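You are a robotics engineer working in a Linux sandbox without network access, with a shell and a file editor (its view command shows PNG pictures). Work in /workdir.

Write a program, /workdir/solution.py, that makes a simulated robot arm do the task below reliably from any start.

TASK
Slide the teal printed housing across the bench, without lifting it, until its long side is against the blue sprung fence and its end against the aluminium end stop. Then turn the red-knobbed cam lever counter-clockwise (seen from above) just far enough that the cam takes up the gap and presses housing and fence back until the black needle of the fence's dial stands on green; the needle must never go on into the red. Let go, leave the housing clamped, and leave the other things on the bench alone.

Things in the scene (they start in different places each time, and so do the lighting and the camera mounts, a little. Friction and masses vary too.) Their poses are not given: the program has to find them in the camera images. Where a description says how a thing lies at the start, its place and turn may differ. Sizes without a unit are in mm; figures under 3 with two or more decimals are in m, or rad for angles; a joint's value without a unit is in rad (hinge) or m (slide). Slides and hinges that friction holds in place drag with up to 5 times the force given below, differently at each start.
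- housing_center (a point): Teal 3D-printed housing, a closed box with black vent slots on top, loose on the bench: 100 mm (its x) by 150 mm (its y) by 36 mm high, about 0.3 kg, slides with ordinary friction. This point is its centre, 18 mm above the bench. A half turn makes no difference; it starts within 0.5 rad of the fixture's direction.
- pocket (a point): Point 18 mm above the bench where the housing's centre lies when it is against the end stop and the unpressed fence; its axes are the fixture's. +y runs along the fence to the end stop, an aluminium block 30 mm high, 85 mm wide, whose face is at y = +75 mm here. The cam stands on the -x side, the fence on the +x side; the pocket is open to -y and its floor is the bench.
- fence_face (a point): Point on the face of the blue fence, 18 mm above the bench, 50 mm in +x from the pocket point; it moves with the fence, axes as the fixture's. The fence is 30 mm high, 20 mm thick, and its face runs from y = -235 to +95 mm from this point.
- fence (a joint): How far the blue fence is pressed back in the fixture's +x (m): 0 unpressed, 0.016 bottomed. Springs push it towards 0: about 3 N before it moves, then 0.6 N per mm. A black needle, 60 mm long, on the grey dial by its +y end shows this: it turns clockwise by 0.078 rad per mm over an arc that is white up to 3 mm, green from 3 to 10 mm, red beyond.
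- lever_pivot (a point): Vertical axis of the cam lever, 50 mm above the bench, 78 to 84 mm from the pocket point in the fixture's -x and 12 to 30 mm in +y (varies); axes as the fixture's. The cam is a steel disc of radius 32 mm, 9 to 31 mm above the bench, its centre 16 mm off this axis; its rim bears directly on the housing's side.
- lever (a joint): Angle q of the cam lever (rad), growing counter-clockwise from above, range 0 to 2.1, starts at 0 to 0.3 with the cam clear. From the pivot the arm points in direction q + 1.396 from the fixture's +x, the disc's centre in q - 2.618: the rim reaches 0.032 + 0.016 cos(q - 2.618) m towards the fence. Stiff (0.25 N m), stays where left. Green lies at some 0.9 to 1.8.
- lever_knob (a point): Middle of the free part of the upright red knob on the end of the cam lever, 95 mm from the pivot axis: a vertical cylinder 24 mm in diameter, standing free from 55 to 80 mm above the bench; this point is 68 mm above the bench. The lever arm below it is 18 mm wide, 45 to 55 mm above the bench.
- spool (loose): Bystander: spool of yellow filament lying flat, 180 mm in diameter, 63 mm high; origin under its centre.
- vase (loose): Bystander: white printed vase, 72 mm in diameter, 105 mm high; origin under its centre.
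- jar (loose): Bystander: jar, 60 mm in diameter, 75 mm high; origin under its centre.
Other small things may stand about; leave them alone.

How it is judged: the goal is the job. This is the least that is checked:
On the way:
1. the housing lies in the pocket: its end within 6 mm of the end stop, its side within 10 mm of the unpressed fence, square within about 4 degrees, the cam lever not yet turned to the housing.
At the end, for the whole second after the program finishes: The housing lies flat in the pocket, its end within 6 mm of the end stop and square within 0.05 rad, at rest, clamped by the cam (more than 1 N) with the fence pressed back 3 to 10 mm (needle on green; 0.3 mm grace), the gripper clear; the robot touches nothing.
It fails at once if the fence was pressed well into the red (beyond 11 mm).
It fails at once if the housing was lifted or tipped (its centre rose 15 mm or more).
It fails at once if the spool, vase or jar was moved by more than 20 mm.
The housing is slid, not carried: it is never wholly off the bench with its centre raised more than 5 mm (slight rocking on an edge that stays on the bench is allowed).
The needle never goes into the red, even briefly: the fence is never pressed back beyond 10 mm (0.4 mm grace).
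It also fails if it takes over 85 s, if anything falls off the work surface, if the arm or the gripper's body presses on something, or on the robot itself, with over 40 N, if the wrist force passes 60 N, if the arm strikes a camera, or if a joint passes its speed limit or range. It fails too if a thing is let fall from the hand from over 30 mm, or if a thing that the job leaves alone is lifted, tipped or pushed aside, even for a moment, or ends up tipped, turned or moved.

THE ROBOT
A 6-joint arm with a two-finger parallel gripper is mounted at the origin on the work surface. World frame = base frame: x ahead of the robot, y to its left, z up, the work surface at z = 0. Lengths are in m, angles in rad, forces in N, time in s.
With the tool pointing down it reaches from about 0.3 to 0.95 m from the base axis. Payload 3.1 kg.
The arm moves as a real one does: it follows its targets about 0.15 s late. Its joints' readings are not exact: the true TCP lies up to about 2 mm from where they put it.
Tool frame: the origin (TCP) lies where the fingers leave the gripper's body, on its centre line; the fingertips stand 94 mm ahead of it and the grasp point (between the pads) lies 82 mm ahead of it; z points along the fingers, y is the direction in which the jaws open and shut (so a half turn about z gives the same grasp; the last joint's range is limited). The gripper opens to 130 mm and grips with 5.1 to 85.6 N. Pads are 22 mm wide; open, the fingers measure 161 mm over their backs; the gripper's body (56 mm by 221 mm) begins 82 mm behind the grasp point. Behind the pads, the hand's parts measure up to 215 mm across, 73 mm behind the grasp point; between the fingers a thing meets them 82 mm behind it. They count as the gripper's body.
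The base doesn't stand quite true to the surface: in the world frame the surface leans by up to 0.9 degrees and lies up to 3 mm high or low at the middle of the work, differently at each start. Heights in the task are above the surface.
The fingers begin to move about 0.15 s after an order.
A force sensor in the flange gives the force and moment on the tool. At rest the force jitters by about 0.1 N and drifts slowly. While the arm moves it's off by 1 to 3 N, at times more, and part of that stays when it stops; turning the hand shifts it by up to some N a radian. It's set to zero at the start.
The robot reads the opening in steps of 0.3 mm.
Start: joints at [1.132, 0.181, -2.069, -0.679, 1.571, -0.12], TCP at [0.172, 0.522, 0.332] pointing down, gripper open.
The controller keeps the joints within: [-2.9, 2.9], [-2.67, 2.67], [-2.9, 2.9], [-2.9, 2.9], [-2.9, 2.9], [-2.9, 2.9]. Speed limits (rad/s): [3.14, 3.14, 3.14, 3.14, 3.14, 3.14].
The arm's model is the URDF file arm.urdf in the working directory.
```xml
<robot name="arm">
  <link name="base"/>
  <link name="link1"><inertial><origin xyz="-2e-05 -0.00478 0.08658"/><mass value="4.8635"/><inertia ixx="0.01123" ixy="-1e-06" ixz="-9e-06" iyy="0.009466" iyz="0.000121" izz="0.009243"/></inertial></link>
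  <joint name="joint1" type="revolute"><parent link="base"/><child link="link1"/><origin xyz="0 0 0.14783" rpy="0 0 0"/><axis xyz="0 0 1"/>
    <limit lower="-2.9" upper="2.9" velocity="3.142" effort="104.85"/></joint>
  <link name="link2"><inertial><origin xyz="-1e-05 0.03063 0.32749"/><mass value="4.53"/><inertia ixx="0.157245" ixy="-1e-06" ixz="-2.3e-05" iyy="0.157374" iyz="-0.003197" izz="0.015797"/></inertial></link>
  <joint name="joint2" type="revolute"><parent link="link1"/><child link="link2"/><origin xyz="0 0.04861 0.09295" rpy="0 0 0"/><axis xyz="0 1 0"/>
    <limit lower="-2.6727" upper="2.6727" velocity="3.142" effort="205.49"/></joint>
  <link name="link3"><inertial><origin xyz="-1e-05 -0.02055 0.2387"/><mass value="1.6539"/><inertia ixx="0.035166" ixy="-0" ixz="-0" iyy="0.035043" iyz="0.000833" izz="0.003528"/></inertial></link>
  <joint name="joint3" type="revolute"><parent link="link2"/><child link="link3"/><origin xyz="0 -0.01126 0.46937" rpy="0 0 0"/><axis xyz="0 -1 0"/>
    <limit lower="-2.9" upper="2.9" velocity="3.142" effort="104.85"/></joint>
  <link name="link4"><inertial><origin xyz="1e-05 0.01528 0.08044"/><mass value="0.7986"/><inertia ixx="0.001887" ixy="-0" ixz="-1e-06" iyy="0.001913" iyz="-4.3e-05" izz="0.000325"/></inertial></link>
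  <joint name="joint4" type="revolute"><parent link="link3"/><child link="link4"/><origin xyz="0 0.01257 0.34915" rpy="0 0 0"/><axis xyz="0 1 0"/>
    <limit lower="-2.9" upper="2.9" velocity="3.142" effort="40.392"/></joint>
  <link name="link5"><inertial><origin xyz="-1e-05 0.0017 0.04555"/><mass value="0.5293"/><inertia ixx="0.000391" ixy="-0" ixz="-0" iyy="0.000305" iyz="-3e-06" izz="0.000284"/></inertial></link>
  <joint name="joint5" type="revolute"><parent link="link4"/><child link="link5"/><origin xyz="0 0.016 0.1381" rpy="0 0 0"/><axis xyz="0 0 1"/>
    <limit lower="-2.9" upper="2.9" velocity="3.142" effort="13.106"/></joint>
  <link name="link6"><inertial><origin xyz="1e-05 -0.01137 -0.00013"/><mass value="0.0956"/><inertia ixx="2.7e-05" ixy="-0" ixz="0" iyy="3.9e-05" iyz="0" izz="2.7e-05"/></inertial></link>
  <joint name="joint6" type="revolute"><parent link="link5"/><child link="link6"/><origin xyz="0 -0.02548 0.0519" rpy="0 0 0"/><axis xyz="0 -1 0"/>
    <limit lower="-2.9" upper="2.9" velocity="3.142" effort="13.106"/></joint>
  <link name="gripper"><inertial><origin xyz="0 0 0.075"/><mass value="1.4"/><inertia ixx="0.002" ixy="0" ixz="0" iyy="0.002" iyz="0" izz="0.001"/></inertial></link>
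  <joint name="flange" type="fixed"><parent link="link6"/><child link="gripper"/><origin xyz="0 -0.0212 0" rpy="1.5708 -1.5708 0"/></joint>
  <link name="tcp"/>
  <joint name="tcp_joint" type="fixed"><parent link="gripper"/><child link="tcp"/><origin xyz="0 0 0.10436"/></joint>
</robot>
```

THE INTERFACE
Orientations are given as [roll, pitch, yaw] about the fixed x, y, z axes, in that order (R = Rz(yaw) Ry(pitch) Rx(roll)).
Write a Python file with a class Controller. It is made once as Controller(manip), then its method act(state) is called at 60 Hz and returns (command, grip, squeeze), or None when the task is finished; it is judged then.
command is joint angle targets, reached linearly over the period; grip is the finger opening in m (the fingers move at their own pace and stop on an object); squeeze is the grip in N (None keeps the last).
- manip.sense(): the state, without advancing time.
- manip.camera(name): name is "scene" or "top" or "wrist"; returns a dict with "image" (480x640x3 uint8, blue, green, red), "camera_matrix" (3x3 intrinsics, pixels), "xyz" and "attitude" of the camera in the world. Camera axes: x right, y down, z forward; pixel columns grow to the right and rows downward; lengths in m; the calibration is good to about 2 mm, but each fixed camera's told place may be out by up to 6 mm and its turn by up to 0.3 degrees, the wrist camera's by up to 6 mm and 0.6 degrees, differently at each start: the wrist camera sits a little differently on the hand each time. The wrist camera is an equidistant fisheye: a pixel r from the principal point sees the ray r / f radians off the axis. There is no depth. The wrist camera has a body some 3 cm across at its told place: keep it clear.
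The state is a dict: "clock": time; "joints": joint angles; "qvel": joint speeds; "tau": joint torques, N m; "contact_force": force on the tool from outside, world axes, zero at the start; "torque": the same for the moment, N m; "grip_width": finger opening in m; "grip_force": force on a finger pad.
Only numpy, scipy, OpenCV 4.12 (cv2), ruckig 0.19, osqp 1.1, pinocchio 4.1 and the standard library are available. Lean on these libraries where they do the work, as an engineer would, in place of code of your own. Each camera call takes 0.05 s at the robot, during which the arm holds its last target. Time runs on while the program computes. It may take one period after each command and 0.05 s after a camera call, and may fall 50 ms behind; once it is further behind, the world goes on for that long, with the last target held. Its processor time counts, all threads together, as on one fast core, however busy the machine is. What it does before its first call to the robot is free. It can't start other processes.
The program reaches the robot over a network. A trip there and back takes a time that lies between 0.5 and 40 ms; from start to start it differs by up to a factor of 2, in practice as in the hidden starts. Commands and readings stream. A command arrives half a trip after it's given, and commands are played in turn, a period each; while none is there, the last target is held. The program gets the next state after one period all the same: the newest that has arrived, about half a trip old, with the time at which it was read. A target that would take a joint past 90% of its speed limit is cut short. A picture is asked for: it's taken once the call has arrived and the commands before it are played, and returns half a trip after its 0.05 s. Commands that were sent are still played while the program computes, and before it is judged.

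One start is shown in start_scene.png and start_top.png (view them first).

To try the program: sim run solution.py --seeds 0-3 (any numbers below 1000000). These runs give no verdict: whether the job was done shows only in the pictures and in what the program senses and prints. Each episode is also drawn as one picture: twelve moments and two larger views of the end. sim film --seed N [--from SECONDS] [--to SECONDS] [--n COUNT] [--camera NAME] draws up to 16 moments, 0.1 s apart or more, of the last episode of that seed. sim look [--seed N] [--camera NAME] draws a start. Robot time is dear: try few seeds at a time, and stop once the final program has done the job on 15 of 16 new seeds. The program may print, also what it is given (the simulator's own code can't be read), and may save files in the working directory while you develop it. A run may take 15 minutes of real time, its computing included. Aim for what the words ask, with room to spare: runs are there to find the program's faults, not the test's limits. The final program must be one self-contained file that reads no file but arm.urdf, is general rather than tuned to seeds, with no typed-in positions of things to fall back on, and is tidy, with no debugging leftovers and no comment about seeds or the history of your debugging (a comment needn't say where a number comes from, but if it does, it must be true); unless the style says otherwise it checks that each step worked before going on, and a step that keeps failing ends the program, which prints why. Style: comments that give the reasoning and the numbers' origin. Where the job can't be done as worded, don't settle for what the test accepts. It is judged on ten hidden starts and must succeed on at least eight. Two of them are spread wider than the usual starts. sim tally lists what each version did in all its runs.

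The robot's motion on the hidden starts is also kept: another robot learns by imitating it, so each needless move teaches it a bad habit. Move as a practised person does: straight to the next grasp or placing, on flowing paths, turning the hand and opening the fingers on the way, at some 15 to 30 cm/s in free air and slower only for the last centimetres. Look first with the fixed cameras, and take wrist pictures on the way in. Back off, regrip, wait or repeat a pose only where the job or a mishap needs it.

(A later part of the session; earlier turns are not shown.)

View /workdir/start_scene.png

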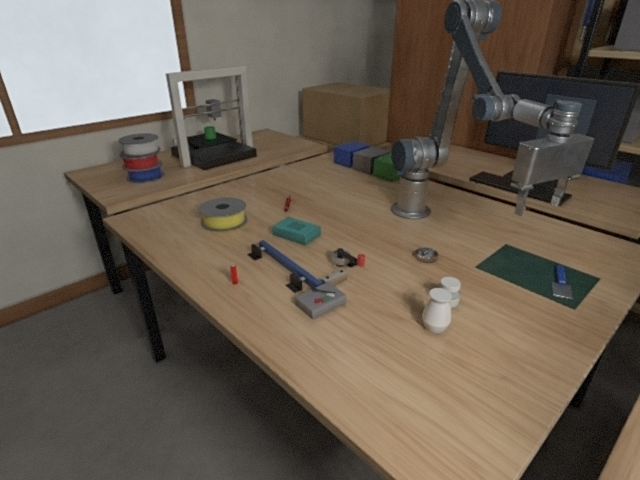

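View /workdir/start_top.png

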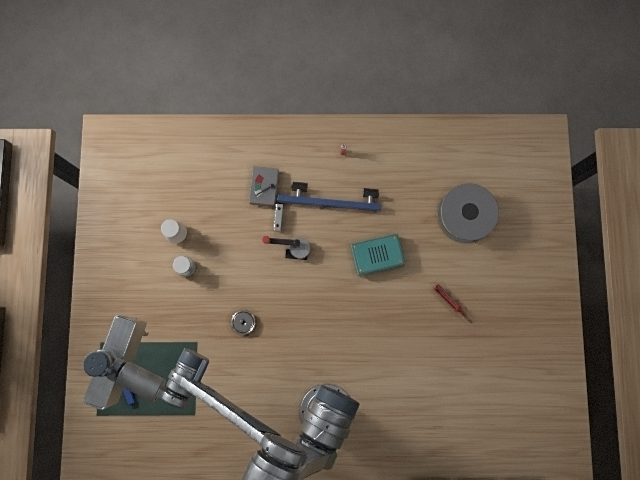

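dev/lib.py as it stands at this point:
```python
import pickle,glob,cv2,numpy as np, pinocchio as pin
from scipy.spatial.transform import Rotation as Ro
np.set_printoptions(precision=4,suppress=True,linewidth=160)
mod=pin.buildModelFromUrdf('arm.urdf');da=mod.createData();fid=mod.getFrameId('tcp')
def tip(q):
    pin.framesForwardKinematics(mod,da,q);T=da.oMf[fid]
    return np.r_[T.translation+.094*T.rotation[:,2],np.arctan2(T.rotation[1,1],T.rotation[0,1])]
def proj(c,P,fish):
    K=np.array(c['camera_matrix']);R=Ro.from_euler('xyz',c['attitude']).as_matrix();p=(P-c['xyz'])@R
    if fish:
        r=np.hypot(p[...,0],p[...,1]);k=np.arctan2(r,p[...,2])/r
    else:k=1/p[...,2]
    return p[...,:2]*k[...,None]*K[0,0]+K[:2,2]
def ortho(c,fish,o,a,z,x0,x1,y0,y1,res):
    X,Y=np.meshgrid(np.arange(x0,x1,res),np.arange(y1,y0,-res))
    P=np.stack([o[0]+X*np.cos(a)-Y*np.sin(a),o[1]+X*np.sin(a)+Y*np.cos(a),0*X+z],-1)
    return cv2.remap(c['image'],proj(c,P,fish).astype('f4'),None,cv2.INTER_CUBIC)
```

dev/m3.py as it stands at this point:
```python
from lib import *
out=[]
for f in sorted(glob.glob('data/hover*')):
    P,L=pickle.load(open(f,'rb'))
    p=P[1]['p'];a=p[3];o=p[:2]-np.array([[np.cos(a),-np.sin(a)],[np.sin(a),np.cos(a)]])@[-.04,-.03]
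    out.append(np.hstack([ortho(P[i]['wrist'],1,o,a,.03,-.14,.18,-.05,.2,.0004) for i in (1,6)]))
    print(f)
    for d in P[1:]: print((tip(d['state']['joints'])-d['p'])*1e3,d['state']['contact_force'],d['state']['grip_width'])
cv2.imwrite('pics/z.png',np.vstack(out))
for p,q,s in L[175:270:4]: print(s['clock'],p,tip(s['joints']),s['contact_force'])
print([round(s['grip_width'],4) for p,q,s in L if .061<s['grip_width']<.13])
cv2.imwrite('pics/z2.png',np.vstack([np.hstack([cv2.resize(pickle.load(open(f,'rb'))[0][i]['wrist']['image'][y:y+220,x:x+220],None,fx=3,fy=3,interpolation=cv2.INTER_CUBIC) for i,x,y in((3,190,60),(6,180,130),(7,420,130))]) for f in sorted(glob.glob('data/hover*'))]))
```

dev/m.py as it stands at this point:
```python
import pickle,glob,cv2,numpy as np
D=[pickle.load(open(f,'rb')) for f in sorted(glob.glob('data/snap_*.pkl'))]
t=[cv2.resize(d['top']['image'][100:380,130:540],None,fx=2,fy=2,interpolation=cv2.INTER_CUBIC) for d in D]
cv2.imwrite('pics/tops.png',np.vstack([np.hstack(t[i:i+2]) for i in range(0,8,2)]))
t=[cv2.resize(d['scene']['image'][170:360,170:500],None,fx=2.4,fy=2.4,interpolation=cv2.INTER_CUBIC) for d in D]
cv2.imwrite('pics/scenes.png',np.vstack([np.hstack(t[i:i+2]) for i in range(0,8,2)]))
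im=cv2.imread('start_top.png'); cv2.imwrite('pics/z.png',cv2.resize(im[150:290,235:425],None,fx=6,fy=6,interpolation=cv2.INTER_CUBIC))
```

```bash
cd /workdir; cat > solution.py <<'E'
"""Slide the housing into the fixture's pocket and clamp it with the cam lever.

1. The top camera finds fence, housing and lever; wrist pictures on the way in refine them.
2. The housing is gripped across its rear end and slid up to the fence. A finger is then between
   the two, so the fingers slip off the rear end and push it the rest of the way to the end stop.
3. The knob is gripped and swung to the angle at which the measured cam puts the needle on green.
4. The fixed cameras read the needle, and the hand lets go.

Units are m, rad, N and s. A planar pose is (x, y, yaw). A hand pose is (x, y, z, yaw) of the point
between the fingertips, pointing down; the jaws close along its x and the camera sits on its +y side.
Numbers are from the task's description unless they are said to be measured or are margins.
"""
from collections import deque, namedtuple

import cv2
import numpy as np
import pinocchio as pin
import ruckig
from scipy.interpolate import BSpline
from scipy.optimize import least_squares
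from scipy.spatial.transform import Rotation

DT = 1 / 60

# The hand.
TIP_AHEAD = 0.094
PAD_HALF = 0.011
FINGER_THICK = 0.009        # over the lowest 2 cm, measured in wrist pictures
FULL_OPENING = 0.130
WRIST_LIMIT = 2.9

# The housing and the fixture, in the pocket's frame.
HALF_WIDTH, HALF_LENGTH, HOUSING_TOP = 0.050, 0.075, 0.036
FENCE_X, FENCE_Y, FENCE_TOP = (0.050, 0.070), (-0.235, 0.095), 0.030
STOP_BACK = 0.097           # the end stop measures 22 mm thick in wrist pictures
CAM_RADIUS, CAM_THROW, CAM_PHASE, CAM_TOP = 0.032, 0.016, -2.618, 0.031
ARM_LENGTH, ARM_PHASE, ARM_HALF, ARM_Z = 0.095, 1.396, 0.009, (0.045, 0.055)
KNOB_RADIUS, KNOB_TOP = 0.012, 0.080
PIVOT_X_RANGE = (-0.084, -0.078)
USUAL_LEVER = (-0.081, 0.021, 0.15)     # middles of the stated ranges of pivot x, pivot y and angle

# The dial. Hub, rest direction and the arc's radii are measured in wrist pictures.
NEEDLE_HUB, NEEDLE_Z, NEEDLE_REST, ARC_RADII = (0.095, 0.115), 0.034, 2.195, (0.040, 0.061)
NEEDLE_GAIN = 78.0          # rad per m of fence travel
GREEN, FENCE_TRAVEL = (0.003, 0.010), 0.016
PRESS_AIM = 0.0062          # just short of the middle of green, since only red is beyond repair
PRESS_GOOD = (0.0045, 0.0082)   # green, less room for the error of a reading

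# Choices.
AIR_SPEED = 0.28
SLIDE_HEIGHT = 0.016        # fingertips: near the housing's centre of mass, well clear of the bench
KNOB_HEIGHT = 0.063         # fingertips: 8 mm above the lever arm, 17 mm of pad on the knob
REAR_GRIP = -0.057          # pads just within the rear end, so that they soon slip off it
PUSH_OPENING = 0.056        # wide enough to steer the housing, narrow enough to miss the fence
KNOB_OPENING = 0.056
COLLISION_FORCE = 25.0      # well above the sensor's error in motion, well below the 40 N limit

# Weights on (blue, green, red) shares of a pixel that are higher on a part than around it.
# Shares, unlike brightness, hardly change in a shadow.
TEAL, BLUE, RED, GREY = (-0.5, 1, -0.5), (1, -1, 0), (0, -1, 1), (1, 0, -1)


class Failure(Exception):
    """A step cannot be completed; the message says why."""


# ---------------------------------------------------------------- planar geometry

def direction(angle):
    return np.array([np.cos(angle), np.sin(angle)])


def turned(points, angle):
    c, s = np.cos(angle), np.sin(angle)
    return np.asarray(points) @ np.array([[c, s], [-s, c]])


def place(frame, points):
    """Points given in a frame, in the frame's parent."""
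    return frame[:2] + turned(points, frame[2])


def compose(frame, pose):
    return np.array([*place(frame, pose[:2]), frame[2] + pose[2]])


def relative(frame, pose):
    return np.array([*turned(pose[:2] - frame[:2], -frame[2]), pose[2] - frame[2]])


def at_height(pose, z):
    return np.array([pose[0], pose[1], z, pose[2]])


def planar(hand):
    return hand[[0, 1, 3]]


def smoothstep(u):
    """Minimum-jerk blend from 0 to 1."""
    u = np.clip(u, 0, 1)
    return u ** 3 * (10 - 15 * u + 6 * u * u)


def cam_angle(pivot_x, press):
    """Lever angle at which cam and housing press the fence back by `press`."""
    reach = -HALF_WIDTH - pivot_x + press
    return -CAM_PHASE - np.arccos(np.clip((reach - CAM_RADIUS) / CAM_THROW, -1, 1))


class Layout:
    """Where things are: the pocket and bench height in the world, the rest in the pocket's frame."""

    def __init__(self, values):
        self.values = np.array(values, float)
        self.pocket = self.values[0:3]
        self.bench = self.values[3:4]
        self.housing = self.values[4:7]
        self.lever = self.values[7:10]      # pivot x, pivot y, angle

    def housing_in_world(self):
        return compose(self.pocket, self.housing)

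    def lever_frame(self, angle):
        """Frame in the world at the pivot, with x along the lever's arm."""
        return compose(self.pocket, [*self.lever[:2], angle + ARM_PHASE])


# ---------------------------------------------------------------- seeing

class View:
    """One picture and the geometry of the camera that took it."""

    def __init__(self, manip, name):
        shot = manip.camera(name)
        matrix = np.asarray(shot["camera_matrix"])
        self.image = shot["image"]
        self.focal, self.centre = np.diag(matrix)[:2], matrix[:2, 2]
        self.origin = np.array(shot["xyz"], float)
        self.rotation = Rotation.from_euler("xyz", shot["attitude"]).as_matrix()
        self.fisheye = name == "wrist"
        # The gripper's body fills the wrist picture from about row 320 down.
        self.last_row = 310 if self.fisheye else self.image.shape[0] - 2

    def project(self, points):
        p = (points - self.origin) @ self.rotation
        if self.fisheye:
            off_axis = np.hypot(p[..., 0], p[..., 1]) + 1e-12
            scale = np.arctan2(off_axis, p[..., 2]) / off_axis
        else:
            scale = 1 / p[..., 2]
        return p[..., :2] * scale[..., None] * self.focal + self.centre

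    def sample(self, points):
        """Colours at a 2-D array of world points, and whether each is in the picture."""
        uv = self.project(points).astype(np.float32)
        inside = np.all((uv > 1) & (uv < (self.image.shape[1] - 2, self.last_row)), axis=-1)
        return cv2.remap(self.image, uv, None, cv2.INTER_LINEAR).astype(np.float32), inside

    def slide_to(self, points, z):
        """Where the sight lines through world points cross height z."""
        rays = points - self.origin
        return self.origin[:2] + rays[:, :2] * ((z - self.origin[2]) / rays[:, 2])[:, None]

    def blobs(self, colour, level, z):
        """Patches of a colour in a fixed camera's picture, as world points at height z."""
        mask = (shares(self.image.astype(np.float32)) @ np.float32(colour) > level).astype(np.uint8)
        _, labels, stats, _ = cv2.connectedComponentsWithStats(mask)
        for label in np.flatnonzero(stats[1:, cv2.CC_STAT_AREA] >= 15) + 1:
            left, top, width, height = stats[label, :4]
            uv = np.argwhere(labels[top:top + height, left:left + width] == label)[:, ::-1] + (left, top)
            rays = np.column_stack([(uv - self.centre) / self.focal, np.ones(len(uv))])
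            yield self.slide_to(self.origin + rays @ self.rotation.T, z)


def shares(colours):
    """Each channel's share of the brightness; the added constant quiets the noise in dark pixels."""
    return (colours + 5) / (colours.sum(axis=-1, keepdims=True) + 15)


def with_height(points, z):
    return np.concatenate([points, np.broadcast_to(z, points.shape[:-1])[..., None]], axis=-1)


# Points on a part's upper edge with outward normals, in the frame that `frame(layout)` gives.
# Where the camera sees the part's side, its colour ends at height `foot` instead of `top`; sides
# that half mirror the bench have no clear end (foot None) and are skipped.
Outline = namedtuple("Outline", "frame points normals top foot colour")


def straight_edges(*edges):
    """Points and normals for (start, end, count) edges, the part lying to their left."""
    points, normals = [], []
    for start, end, count in edges:
        along = np.subtract(end, start)
        points.append(np.linspace(start, end, count))
        normals.append(np.tile(turned(along / np.linalg.norm(along), -np.pi / 2), (count, 1)))
    return np.vstack(points), np.vstack(normals)


def box_edges(xs, ys, across, along):
    """A rectangle's edges, stopping short of the corners, which blur rounds off."""
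    (x0, x1), (y0, y1), m = xs, ys, 0.006
    return straight_edges(((x0 + m, y0), (x1 - m, y0), across), ((x1, y0 + m), (x1, y1 - m), along),
                          ((x1 - m, y1), (x0 + m, y1), across), ((x0, y1 - m), (x0, y0 + m), along))


def round_edge(centre, radius, count):
    normals = direction(np.linspace(0, 2 * np.pi, count, endpoint=False)).T
    return centre + radius * normals, normals


def pocket_frame(layout):
    return layout.pocket


def arm_frame(layout):
    return layout.lever_frame(layout.lever[2])


HOUSING = Outline(Layout.housing_in_world,
                  *box_edges((-HALF_WIDTH, HALF_WIDTH), (-HALF_LENGTH, HALF_LENGTH), 14, 20),
                  HOUSING_TOP, 0.0, TEAL)
SEATED_HOUSING = HOUSING._replace(foot=FENCE_TOP)   # fence and end stop hide its sides' lower part
FENCE = Outline(pocket_frame, *box_edges(FENCE_X, FENCE_Y, 5, 45), FENCE_TOP, None, BLUE)
STOP = Outline(pocket_frame, *straight_edges(((0.030, STOP_BACK), (-0.035, STOP_BACK), 14)),
               FENCE_TOP, FENCE_TOP, GREY)
KNOB = Outline(arm_frame, *round_edge((ARM_LENGTH, 0), KNOB_RADIUS, 24), KNOB_TOP, None, RED)
CAM = Outline(arm_frame, *round_edge(CAM_THROW * direction(CAM_PHASE - ARM_PHASE), CAM_RADIUS, 40),
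              CAM_TOP, None, GREY)
ARM = Outline(arm_frame, *straight_edges(((0.030, -ARM_HALF), (0.072, -ARM_HALF), 10),
                                         ((0.072, ARM_HALF), (0.030, ARM_HALF), 10)),
              ARM_Z[1], ARM_Z[0], GREY)


def find_edge(view, layout, outline, reach):
    """Search `reach` to either side of an outline for the steepest fall of its colour.

    Returns the part of the outline that was found, its heights, and the world points where it was.
    """
    frame = outline.frame(layout)
    points, normals = place(frame, outline.points), turned(outline.normals, frame[2])
    distance = view.origin[2] - outline.top
    pixel = distance / view.focal[0]
    side_seen = np.sum((view.origin[:2] - points) * normals, axis=1) / distance > 0.03
    heights = np.where(side_seen, outline.top if outline.foot is None else outline.foot, outline.top)

    # The fall is taken over four half-pixel steps, about the width of an edge in these pictures.
    half = int(reach / (pixel / 2)) + 4
    offsets = np.arange(-half, half + 1) * pixel / 2
    lines = points[:, None] + normals[:, None] * offsets[:, None]
    colours, inside = view.sample(with_height(lines, (heights + layout.bench)[:, None]))
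    level = shares(colours) @ np.float32(outline.colour)
    fall = (level[:, :-4] - level[:, 4:]) * (inside[:, :-4] & inside[:, 4:])
    rows, best = np.arange(len(fall)), np.argmax(fall[:, 1:-1], axis=1) + 1
    before, peak, after = (fall[rows, best + k] for k in (-1, 0, 1))
    found = (peak > 0.03) & (peak >= before) & (peak >= after) & (before > 0) & (after > 0)
    if outline.foot is None:
        found &= ~side_seen
    between = 0.5 * (after - before) / np.maximum(2 * peak - before - after, 1e-6)
    shift = offsets[best + 2] + between * pixel / 2
    seen = with_height(points + normals * shift[:, None], heights + layout.bench)
    return (outline._replace(points=outline.points[found], normals=outline.normals[found]),
            heights[found], seen[found])


def fit(view, guess, spread, rounds):
    """Fit the layout to a picture's edges, holding each value to its guess within its `spread`.

    `rounds` lists (outlines, search reach), from coarse to fine. Returns the layout and, for each
    outline of the last round, how many edge points lie on it.
    """
    spread = np.asarray(spread)
    free = spread > 0
    pixel = view.origin[2] / view.focal[0]

    def layout_at(steps):
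        values = guess.values.copy()
        values[free] += steps * spread[free]
        return Layout(values)

    def misses(layout, edge):
        outline, heights, seen = edge
        frame = outline.frame(layout)
        local = turned(view.slide_to(seen, heights + layout.bench) - frame[:2], -frame[2])
        return np.sum((local - outline.points) * outline.normals, axis=1)

    def residuals(steps, edges, noise):
        layout = layout_at(steps)
        miss = np.concatenate([misses(layout, edge) for edge in edges]) / noise
        # A Cauchy loss on the edges alone: fingers and neighbouring parts give false ones.
        return np.concatenate([np.sign(miss) * np.sqrt(np.log1p(miss ** 2)), steps])

    steps = np.zeros(free.sum())
    for outlines, reach in rounds:
        edges = [find_edge(view, layout_at(steps), outline, reach) for outline in outlines]
        steps = least_squares(residuals, steps, args=(edges, max(pixel, reach / 3)), max_nfev=5, ftol=1e-2).x
    layout = layout_at(steps)
    return layout, [int(np.sum(np.abs(misses(layout, edge)) < 2 * pixel)) for edge in edges]


def find_rectangle(view, colour, level, z, size, name):
    """Pose, with y along its length, of the patch of a colour that best matches `size`."""
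    best, best_error = None, 0.030
    for points in view.blobs(colour, level, z):
        centre, sides, degrees = cv2.minAreaRect(points.astype(np.float32))
        error = np.abs(np.sort(sides) - size).max()
        if error < best_error:
            yaw = np.radians(degrees) + (np.pi / 2 if sides[0] > sides[1] else 0)
            best, best_error = np.array([*centre, yaw]), error
    if best is None:
        raise Failure(f"the top camera does not show the {name}")
    return best


def survey(view):
    """The whole layout from the top camera, good to 15 mm in the world and 3 mm part to part."""
    housing = find_rectangle(view, TEAL, 0.04, HOUSING_TOP, (2 * HALF_WIDTH, 2 * HALF_LENGTH), "housing")
    fence = find_rectangle(view, BLUE, 0.04, FENCE_TOP, (np.ptp(FENCE_X), np.ptp(FENCE_Y)), "fence")
    if relative(fence, housing)[0] > 0:     # the housing lies on the fence's -x side
        fence[2] += np.pi
    fence[2] = (fence[2] + np.pi) % (2 * np.pi) - np.pi
    pocket = compose(fence, [-np.mean(FENCE_X), -np.mean(FENCE_Y), 0])
    housing = relative(pocket, housing)
    housing[2] = (housing[2] + np.pi / 2) % np.pi - np.pi / 2
    layout = Layout([*pocket, 0, *housing, *USUAL_LEVER])

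    expected = place(arm_frame(layout), (ARM_LENGTH, 0))
    spots = [points.mean(axis=0) for points in view.blobs(RED, 0.17, KNOB_TOP)]
    spots = [spot for spot in spots if np.linalg.norm(spot - expected) < 0.045]
    if not spots:
        raise Failure("the top camera does not show the lever's knob")
    knob = turned(min(spots, key=lambda spot: np.linalg.norm(spot - expected)) - pocket[:2], -pocket[2])
    bearing = np.arccos((knob[0] - layout.lever[0]) / ARM_LENGTH)
    layout.lever[1:] = knob[1] - ARM_LENGTH * np.sin(bearing), bearing - ARM_PHASE

    parts = (HOUSING, FENCE, KNOB, CAM, ARM)
    spread = (0.005, 0.005, 0.03, 0, 0.005, 0.005, 0.05, 0.002, 0.005, 0.06)
    return fit(view, layout, spread, [(parts, 0.008), (parts, 0.004)])[0]


def choose_grip(view, layout):
    """How far along the housing to grip it: the rearmost place with bare bench under both fingers."""
    housing = layout.housing_in_world()

    def bench_shares(xs, ys):
        points = place(housing, np.stack(np.meshgrid(xs, ys), axis=-1))
        return shares(view.sample(with_height(points, SLIDE_HEIGHT))[0]).reshape(-1, 3)

    around = np.linspace(-0.2, 0.2, 30)
    wood = np.median(bench_shares(around, around), axis=0)
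    across = np.linspace(FULL_OPENING / 2 - 0.003, FULL_OPENING / 2 + FINGER_THICK + 0.004, 8)
    places = np.arange(REAR_GRIP, 0.02, 0.01)
    clutter = []
    for along in places:
        under = bench_shares(np.r_[-across, across], along + np.linspace(-1.5, 1.5, 15) * PAD_HALF)
        clutter.append(max(np.mean(np.abs(under - wood).max(axis=1) > 0.06), 0.01))
    return places[np.argmin(clutter)]


class Dial:
    """Reads the needle with one fixed camera, against that camera's picture of it at rest."""

    PRESSES = np.arange(-0.001, FENCE_TRAVEL, 0.0001)
    RADII = np.arange(0.016, 0.058, 0.002)

    def __init__(self, view, pocket):
        self.hub = self.find_hub(view, compose(pocket, [*NEEDLE_HUB, 0]))
        self.at_rest = self.darkness(view)

    @staticmethod
    def find_hub(view, hub):
        """Match a drawing of the dial to the picture, which takes out this camera's own error."""
        left, right, low, high, search = -50, 50, -8, 66, 28    # mm from the hub; a pixel is 1 mm
        drawing = np.full((high - low, right - left, 3), 110, np.float32)
        x, y = np.meshgrid(np.arange(left, right) / 1000, np.arange(low, high) / 1000)
        radius, press = np.hypot(x, y), (NEEDLE_REST - np.arctan2(y, x)) / NEEDLE_GAIN
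        arc = (radius > ARC_RADII[0]) & (radius < ARC_RADII[1]) & (press < FENCE_TRAVEL)
        for start, colour in ((-0.001, (180, 180, 180)), (GREEN[0], (85, 115, 70)), (GREEN[1], (60, 60, 155))):
            drawing[arc & (press > start)] = colour
        along, beside = np.moveaxis(turned(np.dstack([x, y]), -NEEDLE_REST), -1, 0)
        drawing[(radius < 0.007) | ((np.abs(beside) < 0.0025) & (along > 0) & (along < 0.060))] = 45

        grid = np.dstack(np.meshgrid(np.arange(left - search, right + search),
                                     np.arange(low - search, high + search))) / 1000
        picture = view.sample(with_height(place(hub, grid), NEEDLE_Z))[0]
        scores = cv2.matchTemplate(picture, cv2.GaussianBlur(drawing, None, 1.5), cv2.TM_CCOEFF_NORMED)
        return compose(hub, [*(np.array(cv2.minMaxLoc(scores)[3]) - search) / 1000, 0])

    def darkness(self, view):
        """For each place the needle may have, how much darker its line is than the lines beside it."""
        along = direction(NEEDLE_REST - NEEDLE_GAIN * self.PRESSES).T[:, None]
        lines = []
        for beside in (-0.006, 0, 0.006):
            points = place(self.hub, along * self.RADII[:, None] + turned(along, np.pi / 2) * beside)
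            lines.append(np.log(view.sample(with_height(points, NEEDLE_Z))[0].sum(axis=-1) + 15).mean(axis=1))
        return (lines[0] + lines[2]) / 2 - lines[1]

    def read(self, view):
        """The fence's travel, and the needle's contrast as a share of its contrast at rest."""
        darkness = self.darkness(view)
        best = np.argmax(darkness)
        rest = np.argmax(self.at_rest)
        return self.PRESSES[best] - self.PRESSES[rest], darkness[best] / self.at_rest[rest]


# ---------------------------------------------------------------- moving

class Arm:
    """Kinematics of the downward-pointing hand."""

    def __init__(self):
        self.model = pin.buildModelFromUrdf("arm.urdf")
        self.data = self.model.createData()
        self.tcp = self.model.getFrameId("tcp")

    def tool(self, joints):
        pin.framesForwardKinematics(self.model, self.data, joints)
        return self.data.oMf[self.tcp]

    def hand(self, joints):
        tool = self.tool(joints)
        jaws, ahead = tool.rotation[:, 1], tool.rotation[:, 2]
        return np.array([*(tool.translation + TIP_AHEAD * ahead), np.arctan2(jaws[1], jaws[0])])

    def joints(self, hand, near, iterations=2):
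        """Newton's method from nearby joint angles, so the arm keeps its posture."""
        c, s = direction(hand[3])
        rotation = np.array([[-s, c, 0], [c, s, 0], [0, 0, -1]])
        joints = np.array(near, float)
        for _ in range(iterations):
            jacobian = pin.computeFrameJacobian(self.model, self.data, joints, self.tcp, pin.LOCAL_WORLD_ALIGNED)
            tool = self.tool(joints)
            error = np.r_[hand[:3] + (0, 0, TIP_AHEAD) - tool.translation, pin.log3(rotation @ tool.rotation.T)]
            joints += np.linalg.solve(jacobian, error)
        return joints


def curve(*corners):
    """Hand poses along a smooth curve from the first corner to the last, rounding those between."""
    degree = min(3, len(corners) - 1)
    knots = np.r_[[0] * degree, np.linspace(0, 1, len(corners) - degree + 1), [1] * degree]
    return BSpline(knots, np.array(corners), degree)(np.linspace(0, 1, 400))


class Controller:
    """The job is written as generators that yield once per control period."""

    def __init__(self, manip):
        self.manip = manip
        self.arm = Arm()
        self.state = manip.sense()
        self.joints = np.array(self.state["joints"])
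        self.target = self.arm.hand(self.joints)
        self.opening, self.squeeze = FULL_OPENING, 10.0
        self.forces = deque([np.zeros(3)], maxlen=4)
        self.trims = []
        self.give = np.zeros(4)
        self.mount = np.zeros(2)    # the wrist camera's error in the hand's frame, once known
        self.layout, self.dials = None, {}
        self.job = self.run()

    def act(self, state):
        self.state = state
        self.forces.append(np.asarray(state["contact_force"]))
        try:
            next(self.job)
        except StopIteration:
            return None
        self.joints = self.arm.joints(self.target, self.joints)
        return self.joints, self.opening, self.squeeze

    @property
    def hand(self):
        return self.arm.hand(np.asarray(self.state["joints"]))

    @property
    def force(self):
        """Median of the last readings, which drops the spikes from the joints' play."""
        return np.median(self.forces, axis=0)

    def above_bench(self, pose, height):
        # The bench's nominal height and the wrist camera's measure of it are about equally
        # uncertain (some 3 mm), so their mean is used.
        return at_height(pose, height + self.layout.bench[0] / 2)

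    def in_pocket_frame(self, x, y, yaw, height):
        return self.above_bench(compose(self.layout.pocket, [x, y, yaw]), height)

    def wrist_view(self):
        view = View(self.manip, "wrist")
        view.origin[:2] += turned(self.mount, self.hand[3])
        return view

    # ------------------------------------------------------------ motion

    def travel(self, path, speed, last=None, creep=0.0):
        """Move the target along a path, yielding the distance left each period.

        `last` is (distance, speed) for a slower finish. With `creep` the path's end is passed at that
        speed. Meanwhile the caller may call `trim` or add to `give`.
        """
        # A radian of turn counts as 0.1 m, about the distance from the hand's axis to its ends.
        lengths = np.r_[0, np.cumsum(np.linalg.norm(np.diff(path, axis=0) * (1, 1, 1, 0.1), axis=1))]
        timing, motion, step = ruckig.Ruckig(1, DT), ruckig.InputParameter(1), ruckig.OutputParameter(1)
        motion.current_position, motion.target_position = [0.0], [lengths[-1]]
        motion.max_velocity, motion.max_acceleration, motion.max_jerk = [speed], [0.7], [6.0]
        self.trims, self.give = [], np.zeros(4)
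        working = True
        while working or any(trim[1] < 1 for trim in self.trims):
            working = timing.update(motion, step) == ruckig.Result.Working
            step.pass_to_input(motion)
            done = step.new_position[0]
            left = lengths[-1] - done
            if last and left < last[0]:
                motion.max_velocity = [last[1]]
            self.target = np.array([np.interp(done, lengths, axis) for axis in path.T]) + self.give
            for trim in self.trims:
                trim[1] += DT / 0.4
                self.target += trim[0] * smoothstep(trim[1])
            if np.linalg.norm(self.force) > COLLISION_FORCE:
                raise Failure(f"the hand met an unexpected force of {np.linalg.norm(self.force):.0f} N")
            yield left

    def trim(self, change):
        """Blend a correction into the move under way."""
        self.trims.append([change, 0.0])

    def move(self, path, speed, last=None):
        for _ in self.travel(path, speed, last):
            yield

    def wait_for(self, condition, timeout):
        for _ in range(round(timeout / DT)):
            if condition():
                return True
            yield
        return False

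    def close_on(self, width, squeeze, name):
        self.opening, self.squeeze = width - 0.012, squeeze
        held = yield from self.wait_for(
            lambda: abs(self.state["grip_width"] - width) < 0.003 and self.state["grip_force"] > 0.6 * squeeze, 1.5)
        if not held:
            raise Failure(f"the fingers stopped at {self.state['grip_width'] * 1000:.0f} mm, not on the {name}")

    def open_to(self, opening, enough):
        self.opening = opening
        if not (yield from self.wait_for(lambda: self.state["grip_width"] > enough, 1.5)):
            raise Failure("the fingers do not open")

    # ------------------------------------------------------------ the job

    def run(self):
        try:
            along = self.look()
            yield from self.grip_housing(along)
            yield from self.slide_to_fence()
            yield from self.push_home()
            yield from self.grip_knob()
            yield from self.clamp()
        except Failure as failure:
            print(f"Stopped: {failure}.")
        yield from self.let_go()

    def look(self):
        top, scene = View(self.manip, "top"), View(self.manip, "scene")
        self.layout = survey(top)
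        self.dials = {"top": Dial(top, self.layout.pocket), "scene": Dial(scene, self.layout.pocket)}
        return choose_grip(top, self.layout)

    def grip_housing(self, along):
        def grip_pose():
            return self.above_bench(compose(self.layout.housing_in_world(), [0, along, 0]), SLIDE_HEIGHT)

        # The fingertips cross the bench above 0.14 m, clear of the vase, the tallest thing (0.105 m).
        goal = grip_pose()
        path = curve(self.target, goal + (0, 0, 0.18, 0), goal + (0, 0, 0.14, 0), goal + (0, 0, 0.08, 0), goal)
        looked = False
        for left in self.travel(path, AIR_SPEED, last=(0.14, 0.13)):
            if not looked and left < 0.090:
                looked = True
                parts = (HOUSING, FENCE)
                spread = (0.012, 0.012, 0.02, 0.005, 0.002, 0.002, 0.02, 0, 0, 0)
                self.layout, seen = fit(self.wrist_view(), self.layout, spread,
                                        [(parts, 0.022), (parts, 0.006), (parts, 0.003)])
                if seen[0] < 25:
                    raise Failure("the wrist camera does not show the housing where the top camera did")
                self.trim(grip_pose() - goal)
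            yield
        yield from self.close_on(2 * HALF_WIDTH, 14.0, "housing")

    def slide_to_fence(self):
        parts = (HOUSING, FENCE)
        spread = (0.004, 0, 0.01, 0.003, 0.006, 0.002, 0.03, 0, 0, 0)
        self.layout, seen = fit(self.wrist_view(), self.layout, spread, [(parts, 0.010), (parts, 0.003)])
        if seen[0] < 15:
            raise Failure("the wrist camera does not show the housing in the hand")
        # The jaws have centred the housing, so any offset seen across them is the camera's own.
        hand = planar(self.hand)
        self.mount[0] += relative(self.layout.housing_in_world(), hand)[0]
        self.layout.pocket[:2] += turned(self.mount, hand[2])
        grip = relative(self.layout.housing_in_world(), hand)

        # Stop with room for the finger to open beside the fence, and with the nose turned in towards
        # the fence (6 mm off) so that it will pass the cam, which leaves at least 7 mm.
        room, yaw = FINGER_THICK + 0.010, -0.10
        self.layout.housing[:] = -room + grip[1] * np.sin(yaw), -0.130, yaw
        goal = at_height(compose(self.layout.housing_in_world(), grip), self.target[2])
        unloaded = self.force[2]
        for _ in self.travel(curve(self.target, goal), 0.14):
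            # Lean on the bench with 4 N, more than the sensor errs by, so that the housing follows
            # the bench's slope instead of being carried.
            self.give[2] += np.clip(0.0012 * (self.force[2] - unloaded - 4.0), -0.01, 0.02) * DT
            yield
        if abs(self.state["grip_width"] - 2 * HALF_WIDTH) > 0.003:
            raise Failure("the housing slipped from the fingers")
        yield from self.open_to(2 * HALF_WIDTH + 0.010, 2 * HALF_WIDTH + 0.003)

    def push_home(self):
        # 10 mm behind the housing allows for the wrist camera's error along the hand.
        touching = -HALF_LENGTH - PAD_HALF
        behind = self.above_bench(compose(self.layout.housing_in_world(), [0, touching - 0.010, 0]), SLIDE_HEIGHT)
        for left in self.travel(curve(self.target, behind), 0.15):
            if left < 0.002:    # the fingers answer as late as the arm does
                self.opening = PUSH_OPENING
            yield
        yield from self.wait_for(lambda: self.state["grip_width"] < 0.092, 1.0)

        # Two fingers on the rear end steer the housing. They end 3 mm past the pocket's centre line,
        # which holds it to the fence but could not take the needle beyond white.
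        start = relative(self.layout.pocket, planar(self.target))
        path = curve(self.target,
                     self.in_pocket_frame(start[0] + 0.003, start[1] + 0.025, start[2], SLIDE_HEIGHT),
                     self.in_pocket_frame(0.003, touching - 0.055, 0, SLIDE_HEIGHT),
                     self.in_pocket_frame(0.003, touching - 0.035, 0, SLIDE_HEIGHT),
                     self.in_pocket_frame(0.003, touching + 0.012, 0, SLIDE_HEIGHT))
        forward = direction(self.layout.pocket[2] + np.pi / 2)
        sliding = deque([-self.force[:2] @ forward], maxlen=30)
        for left in self.travel(path, 0.10, last=(0.034, 0.018)):
            push = -self.force[:2] @ forward
            if left < 0.030 and push > np.median(sliding) + 5.0:
                break
            sliding.append(push)
            yield
        else:
            raise Failure("the housing did not reach the end stop")
        self.touched = place(planar(self.hand), (0, -touching))
        self.target[:2] += forward * (self.hand[:2] - self.target[:2]) @ forward * forward

    def knob_pose(self, angle, twist):
        """Hand on the knob, its jaws closing along the knob's travel but for `twist`."""
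        pose = compose(self.layout.lever_frame(angle), [ARM_LENGTH, 0, twist - np.pi / 2])
        return self.above_bench(pose, KNOB_HEIGHT)

    def grip_knob(self):
        # The hand turns with the knob, so it starts twisted back if the last joint would run out.
        furthest = self.knob_pose(cam_angle(PIVOT_X_RANGE[0], PRESS_AIM) + 0.1, 0)
        twist = min(0.0, self.arm.joints(furthest, self.joints, 12)[5] + WRIST_LIMIT - 0.05)
        goal = self.knob_pose(self.layout.lever[2], twist)
        back = self.target - np.r_[0.006 * direction(self.target[3] + np.pi / 2), 0, 0]
        path = curve(self.target, back + (0, 0, 0.010, 0), back + (0, 0, 0.100, 0),
                     goal + (0, 0, 0.075, 0), goal + (0, 0, 0.040, 0), goal)
        self.opening = KNOB_OPENING
        looked = False
        for left in self.travel(path, 0.22, last=(0.05, 0.10)):
            if not looked and left < 0.125:
                looked = True
                self.inspect_pocket()
                self.trim(self.knob_pose(self.layout.lever[2], twist) - goal)
            yield
        yield from self.close_on(2 * KNOB_RADIUS, 30.0, "knob")

    def inspect_pocket(self):
        self.layout.housing[:] = 0
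        coarse = (SEATED_HOUSING, FENCE, KNOB)
        fine = coarse + (STOP, CAM, ARM)
        spread = (0.006, 0.008, 0.02, 0.004, 0.004, 0.004, 0.03, 0.002, 0.003, 0.04)
        self.layout, seen = fit(self.wrist_view(), self.layout, spread,
                                [(coarse, 0.012), (fine, 0.005), (fine, 0.0025)])
        # The fingers touched the housing's rear end, which tells the camera's error along the hand.
        forward = direction(self.layout.pocket[2] + np.pi / 2)
        self.layout.pocket[:2] += forward * ((self.touched - self.layout.housing_in_world()[:2]) @ forward)

    def read_needle(self):
        readings = [dial.read(View(self.manip, name)) for name, dial in self.dials.items()]
        clear = [press for press, contrast in readings if contrast > 0.4]
        return np.mean(clear)

    def swing(self, turn):
        """Carry the gripped knob round the pivot."""
        pivot = self.layout.lever_frame(0)
        grip = relative(pivot, planar(self.target))
        path = np.array([at_height(compose(pivot + (0, 0, part), grip), self.target[2])
                         for part in np.linspace(0, turn, 100)])
        for _ in self.travel(path, 0.16, last=(0.05, 0.07)):
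            outward = np.r_[self.target[:2] - pivot[:2], 0] / ARM_LENGTH
            pull = self.force @ outward
            self.give[:3] += outward * 0.001 * (pull - np.clip(pull, -6, 6)) * DT
            yield
        yield from self.wait_for(lambda: np.abs(self.state["qvel"]).max() < 0.03, 0.6)

    def clamp(self):
        pivot_x = np.clip(self.layout.lever[0], *PIVOT_X_RANGE)
        aim = cam_angle(pivot_x, PRESS_AIM)
        yield from self.swing(aim - self.layout.lever[2])
        press = self.read_needle()
        print(f"Clamped: the needle shows {press * 1000:.1f} mm.")

    def let_go(self):
        width = self.state["grip_width"]
        self.opening = min(width + 0.024, FULL_OPENING)
        yield from self.wait_for(lambda: self.state["grip_width"] > width + 0.006, 0.6)
        yield from self.move(curve(self.target, self.target + (0, 0, 0.060, 0)), 0.2)
E
sed -i 's|self.target\[:2\] += forward \* (self.hand\[:2\] - self.target\[:2\]) @ forward \* forward|self.target[:2] += forward * ((self.hand[:2] - self.target[:2]) @ forward)|' solution.py
cat > dev/off.py <<'E'
import sys,time;sys.path.insert(0,'.')
from lib import *
import solution as S
class M:
    def __init__(s,d):s.d=d
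    def camera(s,n):return s.d[n]
def draw(v,L,parts,k=3):
    im=cv2.resize(v.image,None,fx=k,fy=k,interpolation=cv2.INTER_CUBIC)
    for o in parts:
        f=o.frame(L)
        for u in v.project(S.with_height(S.place(f,o.points),o.top+L.bench[0])): cv2.circle(im,tuple(((u+.5)*k).astype(int)),1,(0,255,255),-1)
        for u in v.project(S.find_edge(v,L,o,.003)[2]): cv2.circle(im,tuple(((u+.5)*k).astype(int)),1,(255,0,255),-1)
    return im
ALL=(S.HOUSING,S.FENCE,S.KNOB,S.CAM,S.ARM,S.STOP)
if __name__=='__main__':
  for f in sorted(glob.glob('data/snap*')):
    d=pickle.load(open(f,'rb'));v=S.View(M(d),'top');t=time.time();L=S.survey(v);g=S.choose_grip(v,L)
    ds=[S.Dial(S.View(M(d),n),L.pocket) for n in('top','scene')]
    print(L.values,round(g,3),[(S.relative(L.pocket,x.hub)[:2]-S.NEEDLE_HUB,round(x.PRESSES[x.at_rest.argmax()]*1e3,1),round(float(x.at_rest.max()),2)) for x in ds],round(time.time()-t,2))
  out=[]
  for f in sorted(glob.glob('data/hover*')):
    P,_=pickle.load(open(f,'rb'));L=S.survey(S.View(M(P[0]),'top'));print(L.values)
    for i in (3,2,1,6):
        v=S.View(M(P[i]),'wrist');t=time.time();c=(S.HOUSING,S.FENCE,S.KNOB)
        L,n=S.fit(v,L,(0.012, 0.012, 0.02, 0.005, 0.002, 0.002, 0.02, .002,.003,.04),[(c,.022 if i==3 else .01),(ALL,.005),(ALL,.0025)]);print(L.values,n,round(time.time()-t,3))
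        if i in(3,6):out.append(draw(v,L,ALL,2)[:660,250:1200])
  cv2.imwrite('pics/z.png',np.vstack([np.hstack(out[i:i+2]) for i in (0,2,4)]))
E
python dev/off.py
```

View /workdir/pics/z.png

```text
[ 0.6025  0.0329  0.1817  0.     -0.0676 -0.2479  0.0366 -0.0808  0.0191  0.2643] -0.057 [(array([ 0.003, -0.003]), np.float64(0.3), 0.48), (array([ 0.019, -0.008]), np.float64(-1.0), 0.28)] 0.08
[ 0.6688  0.1052 -0.1974  0.     -0.0691 -0.1842 -0.5015 -0.0841  0.0238  0.1731] -0.057 [(array([ 0.   , -0.003]), np.float64(0.2), 0.58), (array([-0.016, -0.013]), np.float64(-0.7), 0.28)] 0.06
[ 0.5232 -0.0069 -0.1633  0.     -0.0816 -0.2054 -0.3521 -0.0834  0.0197  0.0818] -0.057 [(array([ 0.003, -0.005]), np.float64(0.2), 0.57), (array([-0.003,  0.007]), np.float64(-0.9), 0.24)] 0.06
[ 0.6509  0.0174  0.0414  0.     -0.0589 -0.2422  0.0097 -0.0855  0.0193  0.2568] -0.057 [(array([ 0.005, -0.002]), np.float64(0.0), 0.61), (array([0.006, 0.006]), np.float64(-0.5), 0.29)] 0.06
[ 0.5655  0.0872 -0.1719  0.     -0.0493 -0.2122 -0.0172 -0.0825  0.0151  0.1419] -0.057 [(array([ 0.002, -0.004]), np.float64(0.2), 0.53), (array([ 0.002, -0.004]), np.float64(-0.9), 0.24)] 0.05
[ 0.6303  0.0985 -0.0912  0.     -0.0961 -0.1798 -0.266  -0.0856  0.013   0.187 ] -0.057 [(array([ 0.003, -0.006]), np.float64(0.1), 0.51), (array([ 0.002, -0.008]), np.float64(-0.7), 0.3)] 0.06
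[ 0.629   0.1195 -0.1023  0.     -0.0536 -0.2188 -0.2182 -0.0844  0.0248  0.0109] -0.057 [(array([ 0.003, -0.003]), np.float64(0.1), 0.62), (array([-0.008, -0.005]), np.float64(-0.6), 0.29)] 0.06
[ 0.6061  0.0823 -0.0461  0.     -0.0611 -0.2443  0.3473 -0.0807  0.0206  0.2147] -0.057 [(array([ 0.002, -0.004]), np.float64(0.1), 0.48), (array([0.007, 0.001]), np.float64(-0.8), 0.25)] 0.06
[ 0.629   0.1195 -0.1023  0.     -0.0536 -0.2188 -0.2182 -0.0844  0.0248  0.0109]
[ 0.6258  0.1189 -0.1011 -0.0009 -0.0569 -0.218  -0.2192 -0.0844  0.0248  0.0109] [7, 22, 0, 0, 0, 0] 0.022
[ 0.6285  0.1227 -0.106  -0.0022 -0.0569 -0.218  -0.2192 -0.085   0.0251  0.0086] [0, 34, 0, 16, 0, 0] 0.024
[ 0.6281  0.1194 -0.1134 -0.0011 -0.0569 -0.218  -0.2192 -0.0834  0.0251  0.0206] [0, 29, 14, 21, 10, 14] 0.021
[ 0.6291  0.1177 -0.1075 -0.0016 -0.0569 -0.218  -0.2192 -0.0844  0.0264  0.0159] [0, 12, 24, 13, 6, 12] 0.019
[ 0.6688  0.1052 -0.1974  0.     -0.0691 -0.1842 -0.5015 -0.0841  0.0238  0.1731]
[ 0.6614  0.0999 -0.1977  0.     -0.0701 -0.1819 -0.4897 -0.0829  0.0301  0.165 ] [22, 24, 0, 6, 0, 0] 0.025
[ 0.6634  0.0991 -0.1971 -0.0013 -0.0702 -0.1818 -0.4892 -0.0835  0.0299  0.1903] [4, 35, 0, 14, 1, 0] 0.021
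[ 0.6622  0.0998 -0.1935  0.001  -0.0702 -0.1818 -0.4892 -0.08    0.0268  0.1792] [0, 31, 14, 21, 10, 14] 0.021
[ 0.6626  0.0983 -0.1888  0.0011 -0.0702 -0.1818 -0.4892 -0.0796  0.0276  0.1732] [0, 13, 19, 10, 6, 13] 0.018
[ 0.6025  0.0329  0.1817  0.     -0.0676 -0.2479  0.0366 -0.0808  0.0191  0.2643]
[ 0.6045  0.0171  0.1937  0.0009 -0.0676 -0.2479  0.0366 -0.0808  0.0191  0.2643] [0, 24, 0, 0, 0, 0] 0.02
[ 0.6068  0.0168  0.1804 -0.0004 -0.0684 -0.2479  0.0406 -0.0804  0.0192  0.2446] [1, 27, 0, 17, 3, 0] 0.02
[ 0.6074  0.0172  0.1872 -0.0033 -0.0684 -0.2479  0.0406 -0.0821  0.0199  0.2665] [0, 22, 13, 22, 7, 14] 0.018
[ 0.61    0.0169  0.2004 -0.0052 -0.0684 -0.2479  0.0406 -0.0836  0.0211  0.2566] [0, 7, 16, 4, 13, 14] 0.02
```

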